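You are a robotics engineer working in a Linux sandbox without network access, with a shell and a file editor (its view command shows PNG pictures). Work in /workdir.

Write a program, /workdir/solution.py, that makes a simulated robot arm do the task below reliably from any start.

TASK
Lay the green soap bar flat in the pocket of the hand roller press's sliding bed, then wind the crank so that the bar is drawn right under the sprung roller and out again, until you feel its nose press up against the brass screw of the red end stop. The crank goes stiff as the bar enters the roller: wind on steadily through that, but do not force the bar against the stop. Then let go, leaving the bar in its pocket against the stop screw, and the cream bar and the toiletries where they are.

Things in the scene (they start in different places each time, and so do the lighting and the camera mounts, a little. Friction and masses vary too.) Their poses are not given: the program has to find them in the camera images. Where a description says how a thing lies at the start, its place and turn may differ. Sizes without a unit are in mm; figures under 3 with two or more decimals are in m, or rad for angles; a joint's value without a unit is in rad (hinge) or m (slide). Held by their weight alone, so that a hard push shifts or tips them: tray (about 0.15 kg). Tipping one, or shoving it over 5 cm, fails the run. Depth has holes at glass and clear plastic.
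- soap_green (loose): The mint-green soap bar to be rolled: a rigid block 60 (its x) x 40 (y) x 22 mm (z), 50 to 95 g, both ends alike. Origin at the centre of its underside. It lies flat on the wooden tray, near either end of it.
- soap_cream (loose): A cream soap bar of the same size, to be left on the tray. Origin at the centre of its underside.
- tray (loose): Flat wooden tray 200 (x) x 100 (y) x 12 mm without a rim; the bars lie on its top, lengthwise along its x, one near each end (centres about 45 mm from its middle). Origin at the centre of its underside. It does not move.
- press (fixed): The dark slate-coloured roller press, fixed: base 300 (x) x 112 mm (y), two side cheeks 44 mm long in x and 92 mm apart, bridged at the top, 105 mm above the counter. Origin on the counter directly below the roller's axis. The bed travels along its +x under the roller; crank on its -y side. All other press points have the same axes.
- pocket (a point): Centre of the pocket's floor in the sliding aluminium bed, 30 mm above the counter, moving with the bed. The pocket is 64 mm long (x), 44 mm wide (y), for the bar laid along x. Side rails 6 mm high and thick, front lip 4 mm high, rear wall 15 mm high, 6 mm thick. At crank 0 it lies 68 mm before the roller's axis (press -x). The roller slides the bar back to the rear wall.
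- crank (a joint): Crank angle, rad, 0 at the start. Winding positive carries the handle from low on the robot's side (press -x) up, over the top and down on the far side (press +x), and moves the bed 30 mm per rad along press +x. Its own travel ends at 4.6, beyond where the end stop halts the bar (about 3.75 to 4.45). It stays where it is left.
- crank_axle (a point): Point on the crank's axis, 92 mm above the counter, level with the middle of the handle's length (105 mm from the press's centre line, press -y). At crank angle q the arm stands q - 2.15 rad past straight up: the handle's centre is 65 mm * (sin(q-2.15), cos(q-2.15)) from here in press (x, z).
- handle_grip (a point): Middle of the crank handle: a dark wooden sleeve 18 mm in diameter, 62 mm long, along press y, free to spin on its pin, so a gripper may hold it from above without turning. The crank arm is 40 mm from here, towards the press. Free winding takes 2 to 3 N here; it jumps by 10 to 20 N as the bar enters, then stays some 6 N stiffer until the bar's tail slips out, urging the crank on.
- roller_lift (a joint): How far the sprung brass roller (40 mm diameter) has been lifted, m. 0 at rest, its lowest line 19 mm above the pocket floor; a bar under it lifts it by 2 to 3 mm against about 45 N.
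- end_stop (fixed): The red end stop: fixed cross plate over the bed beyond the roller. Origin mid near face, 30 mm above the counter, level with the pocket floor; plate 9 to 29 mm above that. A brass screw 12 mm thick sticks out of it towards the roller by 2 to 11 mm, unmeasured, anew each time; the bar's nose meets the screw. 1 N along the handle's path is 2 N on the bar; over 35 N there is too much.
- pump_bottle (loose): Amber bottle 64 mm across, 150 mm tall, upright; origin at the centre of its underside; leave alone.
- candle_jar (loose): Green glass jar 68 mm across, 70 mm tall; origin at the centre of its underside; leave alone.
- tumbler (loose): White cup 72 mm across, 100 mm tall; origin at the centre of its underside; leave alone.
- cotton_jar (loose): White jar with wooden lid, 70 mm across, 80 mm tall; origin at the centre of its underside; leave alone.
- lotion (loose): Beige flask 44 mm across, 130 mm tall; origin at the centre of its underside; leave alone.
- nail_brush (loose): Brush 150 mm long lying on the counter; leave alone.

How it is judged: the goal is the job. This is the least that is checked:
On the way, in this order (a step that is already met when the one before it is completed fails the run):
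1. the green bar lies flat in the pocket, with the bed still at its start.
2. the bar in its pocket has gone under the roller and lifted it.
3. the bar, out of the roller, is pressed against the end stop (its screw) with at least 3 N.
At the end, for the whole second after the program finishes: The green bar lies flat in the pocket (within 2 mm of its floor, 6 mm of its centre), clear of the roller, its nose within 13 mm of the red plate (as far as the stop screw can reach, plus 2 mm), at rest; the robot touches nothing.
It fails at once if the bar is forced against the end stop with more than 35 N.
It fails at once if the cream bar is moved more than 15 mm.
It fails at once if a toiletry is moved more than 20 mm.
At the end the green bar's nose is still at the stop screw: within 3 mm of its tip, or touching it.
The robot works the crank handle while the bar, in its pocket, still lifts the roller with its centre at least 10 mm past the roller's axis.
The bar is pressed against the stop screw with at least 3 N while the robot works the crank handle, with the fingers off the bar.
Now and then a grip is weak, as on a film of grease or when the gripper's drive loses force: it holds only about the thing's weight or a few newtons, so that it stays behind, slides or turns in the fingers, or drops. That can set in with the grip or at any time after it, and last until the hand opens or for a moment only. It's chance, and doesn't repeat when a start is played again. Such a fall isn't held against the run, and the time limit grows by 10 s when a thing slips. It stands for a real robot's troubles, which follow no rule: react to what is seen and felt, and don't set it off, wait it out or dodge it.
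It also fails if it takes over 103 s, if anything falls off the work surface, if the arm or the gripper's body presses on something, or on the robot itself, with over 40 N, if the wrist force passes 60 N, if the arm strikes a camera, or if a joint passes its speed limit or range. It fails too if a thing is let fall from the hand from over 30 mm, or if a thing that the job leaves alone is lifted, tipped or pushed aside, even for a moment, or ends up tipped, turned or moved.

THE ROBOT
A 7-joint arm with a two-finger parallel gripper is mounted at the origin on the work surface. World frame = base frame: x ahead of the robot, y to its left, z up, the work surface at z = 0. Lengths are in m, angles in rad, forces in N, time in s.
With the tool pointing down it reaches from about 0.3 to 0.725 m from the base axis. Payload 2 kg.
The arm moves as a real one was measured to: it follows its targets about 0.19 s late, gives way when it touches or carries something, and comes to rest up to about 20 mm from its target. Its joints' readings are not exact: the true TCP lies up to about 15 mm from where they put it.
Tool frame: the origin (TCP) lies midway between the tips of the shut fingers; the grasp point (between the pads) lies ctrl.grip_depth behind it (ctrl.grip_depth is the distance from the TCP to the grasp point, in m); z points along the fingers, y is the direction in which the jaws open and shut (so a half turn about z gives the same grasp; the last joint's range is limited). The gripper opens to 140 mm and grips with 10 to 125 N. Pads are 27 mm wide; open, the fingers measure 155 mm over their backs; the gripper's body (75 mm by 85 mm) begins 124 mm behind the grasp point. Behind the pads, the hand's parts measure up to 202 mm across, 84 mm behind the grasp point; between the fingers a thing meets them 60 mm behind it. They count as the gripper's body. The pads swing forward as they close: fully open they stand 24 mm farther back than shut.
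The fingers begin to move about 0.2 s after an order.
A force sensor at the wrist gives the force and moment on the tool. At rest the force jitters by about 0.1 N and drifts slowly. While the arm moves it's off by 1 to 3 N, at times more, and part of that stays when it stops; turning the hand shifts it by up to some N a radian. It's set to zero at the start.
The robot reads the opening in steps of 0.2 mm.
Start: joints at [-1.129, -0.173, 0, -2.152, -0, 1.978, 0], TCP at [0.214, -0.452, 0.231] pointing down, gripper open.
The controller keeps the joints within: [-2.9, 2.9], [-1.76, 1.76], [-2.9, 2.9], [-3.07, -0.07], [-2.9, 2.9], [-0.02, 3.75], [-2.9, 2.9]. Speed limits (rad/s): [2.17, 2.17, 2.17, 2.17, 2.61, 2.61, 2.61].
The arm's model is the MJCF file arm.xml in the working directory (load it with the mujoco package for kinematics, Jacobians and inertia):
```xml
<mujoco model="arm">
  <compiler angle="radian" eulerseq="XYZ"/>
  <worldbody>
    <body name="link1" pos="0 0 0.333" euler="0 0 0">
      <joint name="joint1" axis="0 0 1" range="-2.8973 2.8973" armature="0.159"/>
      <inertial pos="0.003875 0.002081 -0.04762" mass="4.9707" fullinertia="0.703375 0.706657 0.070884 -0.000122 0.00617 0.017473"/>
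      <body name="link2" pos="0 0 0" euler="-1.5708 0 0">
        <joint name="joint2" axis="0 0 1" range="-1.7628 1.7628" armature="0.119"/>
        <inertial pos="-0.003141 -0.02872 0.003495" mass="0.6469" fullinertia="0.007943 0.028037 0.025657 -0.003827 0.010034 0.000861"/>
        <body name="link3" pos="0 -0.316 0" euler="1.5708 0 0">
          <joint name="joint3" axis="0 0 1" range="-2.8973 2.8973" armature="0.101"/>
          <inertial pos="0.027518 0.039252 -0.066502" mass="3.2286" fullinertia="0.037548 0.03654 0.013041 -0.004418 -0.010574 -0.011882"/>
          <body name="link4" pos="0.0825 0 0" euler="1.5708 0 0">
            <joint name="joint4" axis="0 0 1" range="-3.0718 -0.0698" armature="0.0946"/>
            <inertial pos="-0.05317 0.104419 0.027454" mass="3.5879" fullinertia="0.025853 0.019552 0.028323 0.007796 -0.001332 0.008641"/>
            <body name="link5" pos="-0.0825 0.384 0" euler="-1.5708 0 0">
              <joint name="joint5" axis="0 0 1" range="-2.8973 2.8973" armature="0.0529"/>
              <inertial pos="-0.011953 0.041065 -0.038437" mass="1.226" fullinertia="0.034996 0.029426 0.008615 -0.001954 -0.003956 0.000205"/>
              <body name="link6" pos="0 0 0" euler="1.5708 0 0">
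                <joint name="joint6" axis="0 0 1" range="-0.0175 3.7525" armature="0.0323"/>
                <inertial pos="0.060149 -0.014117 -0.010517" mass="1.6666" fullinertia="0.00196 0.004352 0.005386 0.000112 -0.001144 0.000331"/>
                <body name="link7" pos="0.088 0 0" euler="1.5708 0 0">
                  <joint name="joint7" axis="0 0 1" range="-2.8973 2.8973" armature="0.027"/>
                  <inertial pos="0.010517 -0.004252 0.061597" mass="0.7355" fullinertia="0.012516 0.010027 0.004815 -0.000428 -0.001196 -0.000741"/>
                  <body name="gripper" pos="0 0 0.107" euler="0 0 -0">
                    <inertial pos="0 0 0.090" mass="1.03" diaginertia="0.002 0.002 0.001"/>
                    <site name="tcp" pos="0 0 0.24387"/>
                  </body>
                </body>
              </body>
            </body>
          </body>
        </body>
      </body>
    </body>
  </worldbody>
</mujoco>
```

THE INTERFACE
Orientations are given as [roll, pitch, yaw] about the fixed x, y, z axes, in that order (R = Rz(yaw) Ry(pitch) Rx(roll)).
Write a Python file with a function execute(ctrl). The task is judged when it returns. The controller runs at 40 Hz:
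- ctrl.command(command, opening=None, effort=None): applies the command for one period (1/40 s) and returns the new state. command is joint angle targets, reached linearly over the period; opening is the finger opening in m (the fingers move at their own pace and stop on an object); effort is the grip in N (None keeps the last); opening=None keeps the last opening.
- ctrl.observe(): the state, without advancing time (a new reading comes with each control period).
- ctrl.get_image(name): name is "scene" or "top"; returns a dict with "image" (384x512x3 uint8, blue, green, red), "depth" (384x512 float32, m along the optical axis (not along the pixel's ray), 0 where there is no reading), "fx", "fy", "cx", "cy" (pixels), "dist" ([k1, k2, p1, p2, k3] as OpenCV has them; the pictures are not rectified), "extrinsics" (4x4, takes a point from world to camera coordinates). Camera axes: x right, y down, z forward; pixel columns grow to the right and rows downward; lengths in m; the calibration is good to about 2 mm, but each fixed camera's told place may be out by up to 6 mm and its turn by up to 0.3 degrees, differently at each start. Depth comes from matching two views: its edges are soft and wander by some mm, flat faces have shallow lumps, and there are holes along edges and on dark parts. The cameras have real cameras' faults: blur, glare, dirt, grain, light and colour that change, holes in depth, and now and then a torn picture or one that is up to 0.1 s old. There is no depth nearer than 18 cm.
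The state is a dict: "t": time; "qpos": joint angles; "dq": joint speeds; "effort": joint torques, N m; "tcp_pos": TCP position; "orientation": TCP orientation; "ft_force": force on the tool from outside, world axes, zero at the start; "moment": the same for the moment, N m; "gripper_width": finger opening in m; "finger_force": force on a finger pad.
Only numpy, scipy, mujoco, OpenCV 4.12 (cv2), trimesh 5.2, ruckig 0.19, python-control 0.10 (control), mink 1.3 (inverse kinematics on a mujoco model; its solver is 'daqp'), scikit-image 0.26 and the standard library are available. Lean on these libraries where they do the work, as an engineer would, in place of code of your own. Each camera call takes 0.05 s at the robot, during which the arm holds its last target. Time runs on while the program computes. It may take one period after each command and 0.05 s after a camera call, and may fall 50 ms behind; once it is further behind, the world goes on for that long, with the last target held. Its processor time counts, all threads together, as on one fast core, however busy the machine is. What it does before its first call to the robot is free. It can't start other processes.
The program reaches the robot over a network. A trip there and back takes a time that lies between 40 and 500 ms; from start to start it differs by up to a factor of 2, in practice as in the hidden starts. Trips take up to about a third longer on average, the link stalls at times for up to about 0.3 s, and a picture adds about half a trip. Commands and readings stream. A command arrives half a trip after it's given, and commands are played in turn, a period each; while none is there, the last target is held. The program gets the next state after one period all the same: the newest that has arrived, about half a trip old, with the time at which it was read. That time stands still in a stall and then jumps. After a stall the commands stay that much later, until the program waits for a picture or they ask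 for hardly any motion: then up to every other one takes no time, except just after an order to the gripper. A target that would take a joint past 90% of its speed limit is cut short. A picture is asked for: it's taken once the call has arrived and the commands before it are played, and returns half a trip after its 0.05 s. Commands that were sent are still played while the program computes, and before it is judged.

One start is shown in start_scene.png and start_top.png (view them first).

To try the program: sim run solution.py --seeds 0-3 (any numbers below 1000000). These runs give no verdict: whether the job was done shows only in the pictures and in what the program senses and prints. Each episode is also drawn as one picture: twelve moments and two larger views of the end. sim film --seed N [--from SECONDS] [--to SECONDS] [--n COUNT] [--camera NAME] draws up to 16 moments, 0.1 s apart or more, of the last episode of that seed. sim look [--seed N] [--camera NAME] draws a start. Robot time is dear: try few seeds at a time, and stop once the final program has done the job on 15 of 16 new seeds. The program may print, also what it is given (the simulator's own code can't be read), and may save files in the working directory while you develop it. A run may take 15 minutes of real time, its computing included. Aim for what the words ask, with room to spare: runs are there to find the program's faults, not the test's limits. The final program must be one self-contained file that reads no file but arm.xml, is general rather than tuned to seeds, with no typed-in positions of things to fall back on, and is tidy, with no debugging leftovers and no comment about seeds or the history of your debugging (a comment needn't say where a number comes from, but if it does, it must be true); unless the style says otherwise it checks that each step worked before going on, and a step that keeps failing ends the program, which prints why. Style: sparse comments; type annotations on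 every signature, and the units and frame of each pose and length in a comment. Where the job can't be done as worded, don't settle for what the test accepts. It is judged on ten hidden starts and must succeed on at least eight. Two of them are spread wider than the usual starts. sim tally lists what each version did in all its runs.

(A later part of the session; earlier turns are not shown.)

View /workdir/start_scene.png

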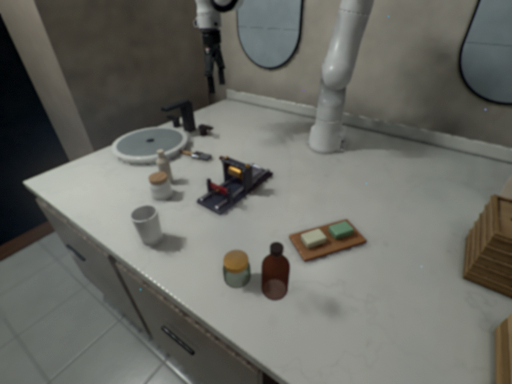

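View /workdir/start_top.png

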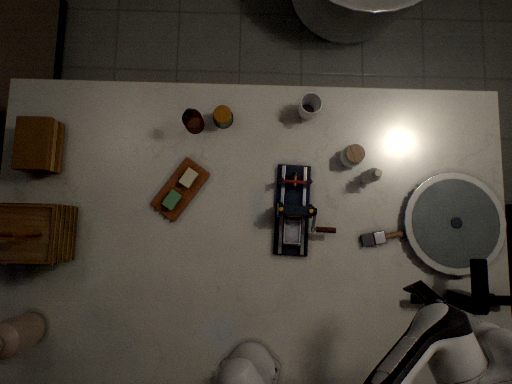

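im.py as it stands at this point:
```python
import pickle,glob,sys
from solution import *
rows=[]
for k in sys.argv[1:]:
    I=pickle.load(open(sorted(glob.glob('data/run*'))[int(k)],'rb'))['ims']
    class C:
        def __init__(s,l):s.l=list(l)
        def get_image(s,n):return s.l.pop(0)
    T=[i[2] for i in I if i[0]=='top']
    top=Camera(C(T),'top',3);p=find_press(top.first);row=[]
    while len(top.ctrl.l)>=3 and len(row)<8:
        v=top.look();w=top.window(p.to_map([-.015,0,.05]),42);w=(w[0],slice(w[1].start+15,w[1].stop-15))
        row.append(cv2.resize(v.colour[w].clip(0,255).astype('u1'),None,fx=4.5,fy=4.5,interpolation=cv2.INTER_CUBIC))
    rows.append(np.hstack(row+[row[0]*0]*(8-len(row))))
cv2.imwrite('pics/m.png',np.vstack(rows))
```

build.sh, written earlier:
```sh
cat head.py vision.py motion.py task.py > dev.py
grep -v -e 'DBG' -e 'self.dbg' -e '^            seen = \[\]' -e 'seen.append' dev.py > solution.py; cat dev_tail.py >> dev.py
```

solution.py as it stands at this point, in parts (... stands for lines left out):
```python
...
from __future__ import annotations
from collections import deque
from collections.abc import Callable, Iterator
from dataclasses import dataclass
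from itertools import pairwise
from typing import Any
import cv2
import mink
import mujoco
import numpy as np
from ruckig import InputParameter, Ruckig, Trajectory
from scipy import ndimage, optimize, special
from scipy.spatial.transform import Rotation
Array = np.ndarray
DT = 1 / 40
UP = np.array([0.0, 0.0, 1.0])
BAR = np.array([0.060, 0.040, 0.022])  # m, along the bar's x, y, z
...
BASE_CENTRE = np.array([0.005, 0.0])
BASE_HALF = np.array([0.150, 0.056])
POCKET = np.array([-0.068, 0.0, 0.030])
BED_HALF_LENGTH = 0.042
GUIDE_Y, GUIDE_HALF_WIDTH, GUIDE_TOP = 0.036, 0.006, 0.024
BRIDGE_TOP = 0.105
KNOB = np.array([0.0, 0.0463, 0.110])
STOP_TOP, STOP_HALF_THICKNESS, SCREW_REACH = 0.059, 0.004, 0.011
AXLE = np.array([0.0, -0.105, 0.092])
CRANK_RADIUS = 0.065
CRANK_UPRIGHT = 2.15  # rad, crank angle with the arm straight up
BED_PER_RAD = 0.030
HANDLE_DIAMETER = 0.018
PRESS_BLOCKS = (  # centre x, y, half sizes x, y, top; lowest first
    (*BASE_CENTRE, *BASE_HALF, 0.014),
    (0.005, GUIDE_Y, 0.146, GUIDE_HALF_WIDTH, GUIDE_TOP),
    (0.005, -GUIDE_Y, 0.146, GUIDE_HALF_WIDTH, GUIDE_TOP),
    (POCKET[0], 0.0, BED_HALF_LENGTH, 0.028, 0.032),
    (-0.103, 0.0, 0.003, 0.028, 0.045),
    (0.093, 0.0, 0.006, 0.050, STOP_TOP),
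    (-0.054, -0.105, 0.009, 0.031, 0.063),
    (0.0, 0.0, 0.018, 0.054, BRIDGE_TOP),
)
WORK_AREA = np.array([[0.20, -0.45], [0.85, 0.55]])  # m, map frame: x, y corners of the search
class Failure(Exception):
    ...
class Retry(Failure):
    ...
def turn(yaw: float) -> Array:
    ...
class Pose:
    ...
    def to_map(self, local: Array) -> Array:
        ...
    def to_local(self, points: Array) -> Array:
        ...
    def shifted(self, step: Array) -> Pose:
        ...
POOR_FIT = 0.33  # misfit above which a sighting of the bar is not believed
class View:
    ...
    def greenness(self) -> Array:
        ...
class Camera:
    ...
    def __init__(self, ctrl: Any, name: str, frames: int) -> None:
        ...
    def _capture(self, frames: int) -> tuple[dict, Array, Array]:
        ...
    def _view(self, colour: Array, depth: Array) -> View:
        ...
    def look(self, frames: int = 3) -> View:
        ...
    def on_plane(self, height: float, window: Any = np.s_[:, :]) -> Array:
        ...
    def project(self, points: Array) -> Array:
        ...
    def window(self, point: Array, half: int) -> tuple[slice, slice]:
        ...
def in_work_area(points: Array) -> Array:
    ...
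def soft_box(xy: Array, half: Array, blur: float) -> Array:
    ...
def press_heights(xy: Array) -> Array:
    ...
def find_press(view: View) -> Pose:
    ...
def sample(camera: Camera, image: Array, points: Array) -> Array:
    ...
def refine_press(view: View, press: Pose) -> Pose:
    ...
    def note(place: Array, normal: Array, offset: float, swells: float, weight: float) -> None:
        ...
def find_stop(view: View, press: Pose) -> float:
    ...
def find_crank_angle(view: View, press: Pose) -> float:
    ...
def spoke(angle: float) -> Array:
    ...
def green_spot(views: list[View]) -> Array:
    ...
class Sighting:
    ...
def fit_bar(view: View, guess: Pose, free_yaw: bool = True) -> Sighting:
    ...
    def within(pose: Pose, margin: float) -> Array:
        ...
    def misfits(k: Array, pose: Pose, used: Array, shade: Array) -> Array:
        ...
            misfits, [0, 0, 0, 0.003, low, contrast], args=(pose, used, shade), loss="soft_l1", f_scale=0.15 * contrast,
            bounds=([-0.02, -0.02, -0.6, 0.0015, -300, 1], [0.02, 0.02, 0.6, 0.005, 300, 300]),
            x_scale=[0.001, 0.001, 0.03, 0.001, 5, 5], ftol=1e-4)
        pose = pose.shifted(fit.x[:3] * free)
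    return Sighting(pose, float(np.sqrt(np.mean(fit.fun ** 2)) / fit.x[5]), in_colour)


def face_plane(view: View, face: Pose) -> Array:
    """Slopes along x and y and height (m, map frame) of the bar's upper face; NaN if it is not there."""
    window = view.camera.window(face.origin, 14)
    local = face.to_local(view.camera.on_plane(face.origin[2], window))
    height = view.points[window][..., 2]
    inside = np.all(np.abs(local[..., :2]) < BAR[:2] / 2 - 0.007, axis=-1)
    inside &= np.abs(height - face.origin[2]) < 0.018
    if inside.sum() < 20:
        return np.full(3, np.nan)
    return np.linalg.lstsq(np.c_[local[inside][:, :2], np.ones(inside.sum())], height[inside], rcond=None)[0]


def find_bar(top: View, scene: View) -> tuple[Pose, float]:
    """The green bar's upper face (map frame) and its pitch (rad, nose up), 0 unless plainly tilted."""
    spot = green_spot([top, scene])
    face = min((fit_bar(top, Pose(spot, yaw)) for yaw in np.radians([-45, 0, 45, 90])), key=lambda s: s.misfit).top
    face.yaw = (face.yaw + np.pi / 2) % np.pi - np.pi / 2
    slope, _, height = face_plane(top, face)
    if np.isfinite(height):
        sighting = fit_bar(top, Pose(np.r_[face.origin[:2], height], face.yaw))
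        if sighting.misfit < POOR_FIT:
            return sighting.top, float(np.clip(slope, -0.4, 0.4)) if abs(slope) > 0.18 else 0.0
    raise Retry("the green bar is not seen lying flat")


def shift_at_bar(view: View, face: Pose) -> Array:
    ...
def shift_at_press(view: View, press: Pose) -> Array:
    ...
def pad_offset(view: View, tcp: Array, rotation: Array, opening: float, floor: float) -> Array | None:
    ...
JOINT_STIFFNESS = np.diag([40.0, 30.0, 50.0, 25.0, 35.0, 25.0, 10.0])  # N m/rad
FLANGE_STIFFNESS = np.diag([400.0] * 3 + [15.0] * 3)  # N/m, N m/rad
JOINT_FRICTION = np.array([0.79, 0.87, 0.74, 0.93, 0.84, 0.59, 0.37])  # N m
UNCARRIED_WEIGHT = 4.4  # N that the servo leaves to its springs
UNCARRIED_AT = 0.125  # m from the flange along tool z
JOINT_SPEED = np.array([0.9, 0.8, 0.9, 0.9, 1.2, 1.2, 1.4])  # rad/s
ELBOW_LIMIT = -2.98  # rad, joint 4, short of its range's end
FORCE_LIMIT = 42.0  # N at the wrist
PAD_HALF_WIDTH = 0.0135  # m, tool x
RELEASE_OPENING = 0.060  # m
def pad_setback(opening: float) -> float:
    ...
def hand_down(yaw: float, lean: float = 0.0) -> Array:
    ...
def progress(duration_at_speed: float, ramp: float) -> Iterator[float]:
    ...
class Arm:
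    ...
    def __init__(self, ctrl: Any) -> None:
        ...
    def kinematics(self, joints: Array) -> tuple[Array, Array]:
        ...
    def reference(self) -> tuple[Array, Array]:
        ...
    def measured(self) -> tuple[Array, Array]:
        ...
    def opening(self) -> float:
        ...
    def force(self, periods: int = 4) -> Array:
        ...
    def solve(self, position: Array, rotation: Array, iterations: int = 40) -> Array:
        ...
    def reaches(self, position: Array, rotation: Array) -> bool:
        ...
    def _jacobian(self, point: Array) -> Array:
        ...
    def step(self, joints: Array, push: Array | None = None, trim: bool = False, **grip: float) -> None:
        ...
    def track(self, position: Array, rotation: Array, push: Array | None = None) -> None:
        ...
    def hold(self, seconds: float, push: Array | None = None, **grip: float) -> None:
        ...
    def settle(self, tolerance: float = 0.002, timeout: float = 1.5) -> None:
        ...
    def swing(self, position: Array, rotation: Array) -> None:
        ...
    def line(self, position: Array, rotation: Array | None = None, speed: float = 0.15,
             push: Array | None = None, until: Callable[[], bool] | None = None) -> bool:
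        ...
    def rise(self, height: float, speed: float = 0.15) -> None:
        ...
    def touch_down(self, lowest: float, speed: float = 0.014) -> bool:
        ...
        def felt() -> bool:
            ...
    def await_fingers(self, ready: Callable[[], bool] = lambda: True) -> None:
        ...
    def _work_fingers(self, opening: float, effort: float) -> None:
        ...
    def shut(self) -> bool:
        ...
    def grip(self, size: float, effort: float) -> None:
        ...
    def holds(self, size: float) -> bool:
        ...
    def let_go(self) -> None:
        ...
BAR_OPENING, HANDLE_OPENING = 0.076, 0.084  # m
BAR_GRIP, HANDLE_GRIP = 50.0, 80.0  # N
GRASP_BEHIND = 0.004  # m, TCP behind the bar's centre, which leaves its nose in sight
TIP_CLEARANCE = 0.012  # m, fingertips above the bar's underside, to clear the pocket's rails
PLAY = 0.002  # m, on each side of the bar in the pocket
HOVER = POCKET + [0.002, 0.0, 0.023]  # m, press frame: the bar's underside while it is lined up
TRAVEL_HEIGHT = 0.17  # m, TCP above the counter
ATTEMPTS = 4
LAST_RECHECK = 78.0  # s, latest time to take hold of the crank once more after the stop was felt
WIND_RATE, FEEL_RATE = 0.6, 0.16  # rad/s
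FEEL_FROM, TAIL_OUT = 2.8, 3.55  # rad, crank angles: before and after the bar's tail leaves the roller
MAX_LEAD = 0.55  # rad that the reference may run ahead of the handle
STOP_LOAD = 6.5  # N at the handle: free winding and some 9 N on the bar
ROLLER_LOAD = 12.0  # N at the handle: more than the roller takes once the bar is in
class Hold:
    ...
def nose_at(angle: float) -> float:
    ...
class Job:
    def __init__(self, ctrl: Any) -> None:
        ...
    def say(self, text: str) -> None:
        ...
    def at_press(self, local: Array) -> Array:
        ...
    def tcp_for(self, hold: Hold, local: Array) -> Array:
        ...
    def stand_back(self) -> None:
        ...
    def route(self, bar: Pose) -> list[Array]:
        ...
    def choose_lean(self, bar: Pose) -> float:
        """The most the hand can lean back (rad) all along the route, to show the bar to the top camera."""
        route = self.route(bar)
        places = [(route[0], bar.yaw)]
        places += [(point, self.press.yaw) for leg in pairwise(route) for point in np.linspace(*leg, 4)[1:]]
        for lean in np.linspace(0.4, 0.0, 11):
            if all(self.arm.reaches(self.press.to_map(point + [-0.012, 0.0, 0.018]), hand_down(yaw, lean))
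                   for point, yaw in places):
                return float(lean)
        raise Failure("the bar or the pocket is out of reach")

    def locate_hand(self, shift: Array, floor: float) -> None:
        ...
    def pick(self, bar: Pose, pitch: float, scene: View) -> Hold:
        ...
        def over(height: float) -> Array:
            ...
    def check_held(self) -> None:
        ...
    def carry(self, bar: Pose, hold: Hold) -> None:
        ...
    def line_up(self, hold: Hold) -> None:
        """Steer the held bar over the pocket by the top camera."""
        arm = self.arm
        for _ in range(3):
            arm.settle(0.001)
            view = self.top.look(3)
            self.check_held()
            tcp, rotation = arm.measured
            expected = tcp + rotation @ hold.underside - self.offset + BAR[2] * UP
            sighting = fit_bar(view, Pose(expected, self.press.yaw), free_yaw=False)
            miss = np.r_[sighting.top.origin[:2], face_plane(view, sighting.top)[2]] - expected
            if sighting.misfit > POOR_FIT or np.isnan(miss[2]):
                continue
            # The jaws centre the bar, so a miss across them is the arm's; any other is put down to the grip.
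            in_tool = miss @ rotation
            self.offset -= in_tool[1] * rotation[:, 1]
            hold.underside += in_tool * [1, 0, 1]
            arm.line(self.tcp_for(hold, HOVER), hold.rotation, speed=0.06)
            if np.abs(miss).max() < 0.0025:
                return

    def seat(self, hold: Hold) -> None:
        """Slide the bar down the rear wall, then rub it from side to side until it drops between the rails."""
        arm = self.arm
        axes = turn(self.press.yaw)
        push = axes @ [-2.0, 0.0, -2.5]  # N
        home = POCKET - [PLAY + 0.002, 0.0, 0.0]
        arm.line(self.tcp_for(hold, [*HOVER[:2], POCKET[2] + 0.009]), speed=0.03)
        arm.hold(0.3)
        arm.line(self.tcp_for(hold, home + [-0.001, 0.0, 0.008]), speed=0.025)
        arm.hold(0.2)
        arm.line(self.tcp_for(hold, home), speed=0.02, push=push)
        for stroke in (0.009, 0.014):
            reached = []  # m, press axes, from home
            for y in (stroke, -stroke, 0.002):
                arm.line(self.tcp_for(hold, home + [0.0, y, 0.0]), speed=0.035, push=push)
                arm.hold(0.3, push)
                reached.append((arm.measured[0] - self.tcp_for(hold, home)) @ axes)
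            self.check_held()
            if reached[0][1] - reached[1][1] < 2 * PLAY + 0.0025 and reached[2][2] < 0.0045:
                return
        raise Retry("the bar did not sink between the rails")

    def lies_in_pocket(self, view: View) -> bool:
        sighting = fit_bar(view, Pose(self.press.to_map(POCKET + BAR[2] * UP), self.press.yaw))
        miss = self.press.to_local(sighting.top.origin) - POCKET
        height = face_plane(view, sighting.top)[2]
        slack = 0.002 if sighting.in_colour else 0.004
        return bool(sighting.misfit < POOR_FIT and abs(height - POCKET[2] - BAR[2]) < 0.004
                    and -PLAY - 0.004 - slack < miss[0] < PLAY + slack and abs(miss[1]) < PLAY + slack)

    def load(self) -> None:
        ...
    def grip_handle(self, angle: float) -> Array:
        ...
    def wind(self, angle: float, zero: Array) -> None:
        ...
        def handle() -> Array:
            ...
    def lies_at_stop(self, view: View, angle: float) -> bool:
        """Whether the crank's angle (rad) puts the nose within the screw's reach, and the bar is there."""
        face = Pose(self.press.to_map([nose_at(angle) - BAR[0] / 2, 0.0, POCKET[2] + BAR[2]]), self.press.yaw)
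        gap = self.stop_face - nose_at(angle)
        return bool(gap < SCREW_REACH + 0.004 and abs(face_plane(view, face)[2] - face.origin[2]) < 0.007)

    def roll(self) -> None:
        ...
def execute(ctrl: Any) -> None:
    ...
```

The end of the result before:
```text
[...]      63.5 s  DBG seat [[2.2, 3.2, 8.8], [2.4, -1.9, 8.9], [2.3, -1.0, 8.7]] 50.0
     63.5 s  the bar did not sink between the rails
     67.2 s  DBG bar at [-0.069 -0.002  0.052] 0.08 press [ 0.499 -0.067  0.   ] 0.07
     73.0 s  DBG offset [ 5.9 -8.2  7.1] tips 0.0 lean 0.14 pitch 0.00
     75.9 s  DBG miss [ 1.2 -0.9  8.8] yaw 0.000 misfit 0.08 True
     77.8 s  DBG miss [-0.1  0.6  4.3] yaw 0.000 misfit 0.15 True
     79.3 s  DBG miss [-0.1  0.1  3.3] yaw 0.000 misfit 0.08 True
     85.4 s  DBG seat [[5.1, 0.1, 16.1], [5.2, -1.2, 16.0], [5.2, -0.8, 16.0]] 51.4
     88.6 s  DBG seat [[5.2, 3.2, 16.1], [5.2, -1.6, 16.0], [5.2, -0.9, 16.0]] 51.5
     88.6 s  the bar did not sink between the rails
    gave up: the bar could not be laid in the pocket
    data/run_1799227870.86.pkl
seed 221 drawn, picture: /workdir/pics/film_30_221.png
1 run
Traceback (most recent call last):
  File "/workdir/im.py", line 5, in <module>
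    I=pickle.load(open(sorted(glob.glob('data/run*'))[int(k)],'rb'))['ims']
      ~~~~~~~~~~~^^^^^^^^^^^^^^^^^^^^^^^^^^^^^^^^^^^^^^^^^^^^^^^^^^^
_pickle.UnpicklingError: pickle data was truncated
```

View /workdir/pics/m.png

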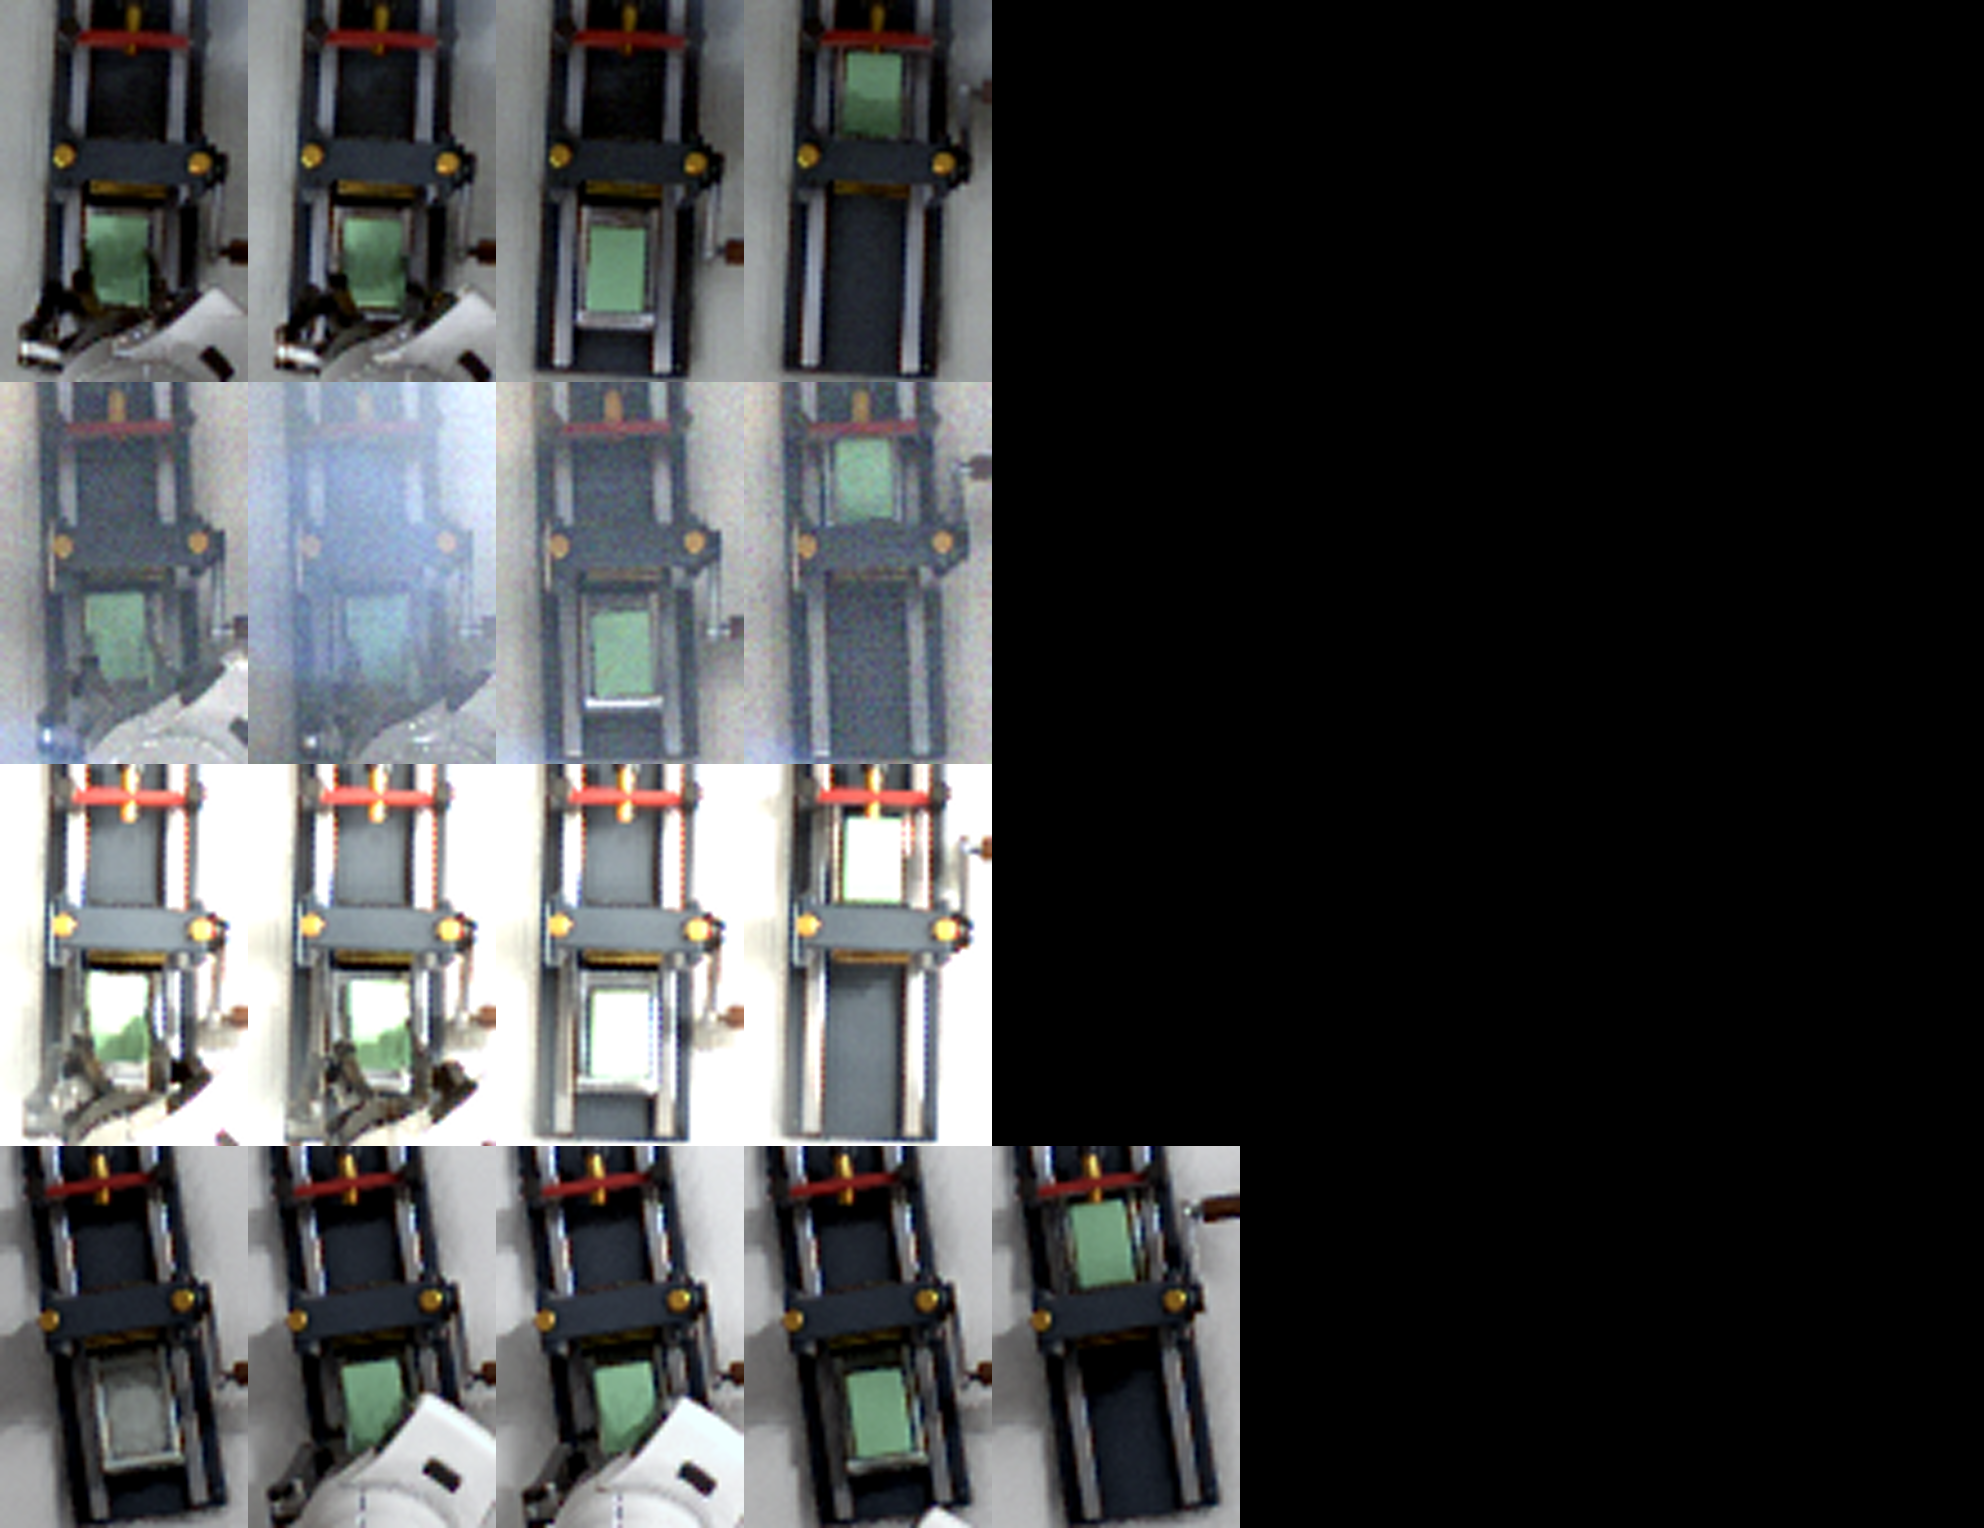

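```bash
cd /workdir; rm $(ls data/run* | tail -1); sed -i 's/ims=r.ims)/ims=r.ims[:36])/' dev_tail.py; python - <<'E'
v=open('vision.py').read()
a=v.index('def face_plane');b=v.index('def find_bar')
v=v[:a]+'''def face_relief(view: View, face: Pose) -> tuple[float, float]:
    """Height (m, map frame) and lengthwise slope of what shows of the bar's upper face; NaN if it is not there."""
    window = view.camera.window(face.origin, 14)
    local = face.to_local(view.camera.on_plane(face.origin[2], window))
    relief = view.points[window][..., 2] - face.origin[2]
    inside = np.all(np.abs(local[..., :2]) < BAR[:2] / 2 - 0.006, axis=-1) & (relief > -0.018)
    inside &= ~ndimage.binary_dilation(relief > 0.018, iterations=2)
    if inside.sum() < 15:
        return np.nan, np.nan
    plane = np.linalg.lstsq(np.c_[local[inside][:, :2], np.ones(inside.sum())], relief[inside], rcond=None)[0]
    return face.origin[2] + np.median(relief[inside]), plane[0]


'''+v[b:]
v=v.replace("slope, _, height = face_plane(top, face)","height, slope = face_relief(top, face)")
open('vision.py','w').write(v)
t=open('task.py').read()
t=t.replace("miss = np.r_[sighting.top.origin[:2], face_plane(view, sighting.top)[2]] - expected","miss = np.nan_to_num(np.r_[sighting.top.origin[:2], face_relief(view, sighting.top)[0]] - expected)")
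t=t.replace(" or np.isnan(miss[2])","")
t=t.replace("face_plane(view, sighting.top)[2]","face_relief(view, sighting.top)[0]").replace("face_plane(view, face)[2]","face_relief(view, face)[0]")
t=t.replace("""        for stroke in (0.009, 0.014):
""","""        # After the longer stroke the pocket's play alone is proof enough, whatever the height.
        for stroke, least_play in ((0.009, np.inf), (0.014, PLAY)):
""")
t=t.replace("""            if reached[0][1] - reached[1][1] < 2 * PLAY + 0.0025 and reached[2][2] < 0.0045:
""","""            play = reached[0][1] - reached[1][1]
            if play < 2 * PLAY + 0.0025 and (reached[2][2] < 0.0045 or play > least_play):
""")
open('task.py','w').write(t)
E
sh build.sh; grep -n face_plane solution.py; sed 's/np.linspace(0.4, 0.0, 11)/np.linspace(0.14, 0.0, 3)/' dev.py > f1.py; sim run f1.py --seeds 221,226; python im.py -2 -1
```

View /workdir/pics/m.png

```text
seed 221: ran (55.28 s, 0.59 s of it while the program computed)
  peaks (forces smoothed over 0.04 s; joint_speed as a share of its limit): {'wrist_N': 21.25, 'joint_speed': 0.53}
  printed:
      0.0 s  DBG bar at [-0.063  0.278  0.032] -0.60 press [ 0.499 -0.067  0.   ] 0.07
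      9.9 s  DBG offset [ 5.9 -0.5 11. ] tips -3.9 lean 0.14 pitch 0.00
     15.6 s  DBG miss [2.1 6.6 3. ] yaw 0.000 misfit 0.08 True
     17.3 s  DBG miss [ 0.   0.2 -0.2] yaw 0.000 misfit 0.08 True
     23.5 s  DBG seat [[1.7, 1.7, 1.2], [1.7, -2.3, 1.3], [1.8, -0.5, 1.2]] 51.5
     27.1 s  DBG lies [-1.8  0.7] yaw -0.021 z 52.2 0.06
     27.1 s  the bar lies in the pocket
     29.9 s  DBG before [ 6.3 -7.2  7.1]
     29.9 s  DBG after [  9.7 -10.4   5.2]
     34.0 s  DBG handle [1.1 0.3 1.8]
     48.4 s  the crank halted at 4.17 rad, with 8.6 N on the handle
     53.0 s  DBG gap 1.9 crank 4.18 z 51.4
     53.0 s  the bar lies against the stop
    data/run_1799227998.62.pkl
seed 226: ran (56.94 s, 0.67 s of it while the program computed)
  peaks (forces smoothed over 0.04 s; joint_speed as a share of its limit): {'wrist_N': 22.5, 'joint_speed': 0.53}
  printed:
      0.0 s  DBG bar at [-0.032  0.232  0.033] 0.35 press [0.494 0.067 0.   ] 0.13
      9.4 s  DBG offset [-1.7  4.1  2.2] tips 4.6 lean 0.14 pitch 0.00
     15.7 s  DBG miss [0. 0. 0.] yaw 0.000 misfit inf False
     16.6 s  DBG miss [0. 0. 0.] yaw 0.000 misfit inf False
     17.5 s  DBG miss [0. 0. 0.] yaw 0.000 misfit inf False
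     23.2 s  DBG seat [[-0.8, 6.9, 4.0], [-0.9, -5.2, 1.8], [-0.9, -1.2, -1.8]] 51.7
     26.4 s  DBG seat [[-0.9, -0.7, -1.7], [-1.0, -5.5, -1.8], [-1.0, -1.2, -1.7]] 51.7
     30.1 s  DBG lies [-2.   1.8] yaw -0.001 z 52.0 0.07
     30.1 s  the bar lies in the pocket
     32.9 s  DBG before [-1.7  4.1  6.8]
     32.9 s  DBG after [ 4.  -6.1  8. ]
     36.8 s  DBG handle [-1.5  0.4  1.2]
     50.3 s  the crank halted at 4.05 rad, with 8.7 N on the handle
     54.8 s  DBG gap 7.9 crank 4.06 z 51.1
     54.8 s  the bar lies against the stop
    data/run_1799228002.66.pkl
seed 221 drawn, picture: /workdir/pics/film_32_221.png
seed 226 drawn, picture: /workdir/pics/film_32_226.png
2 run
```

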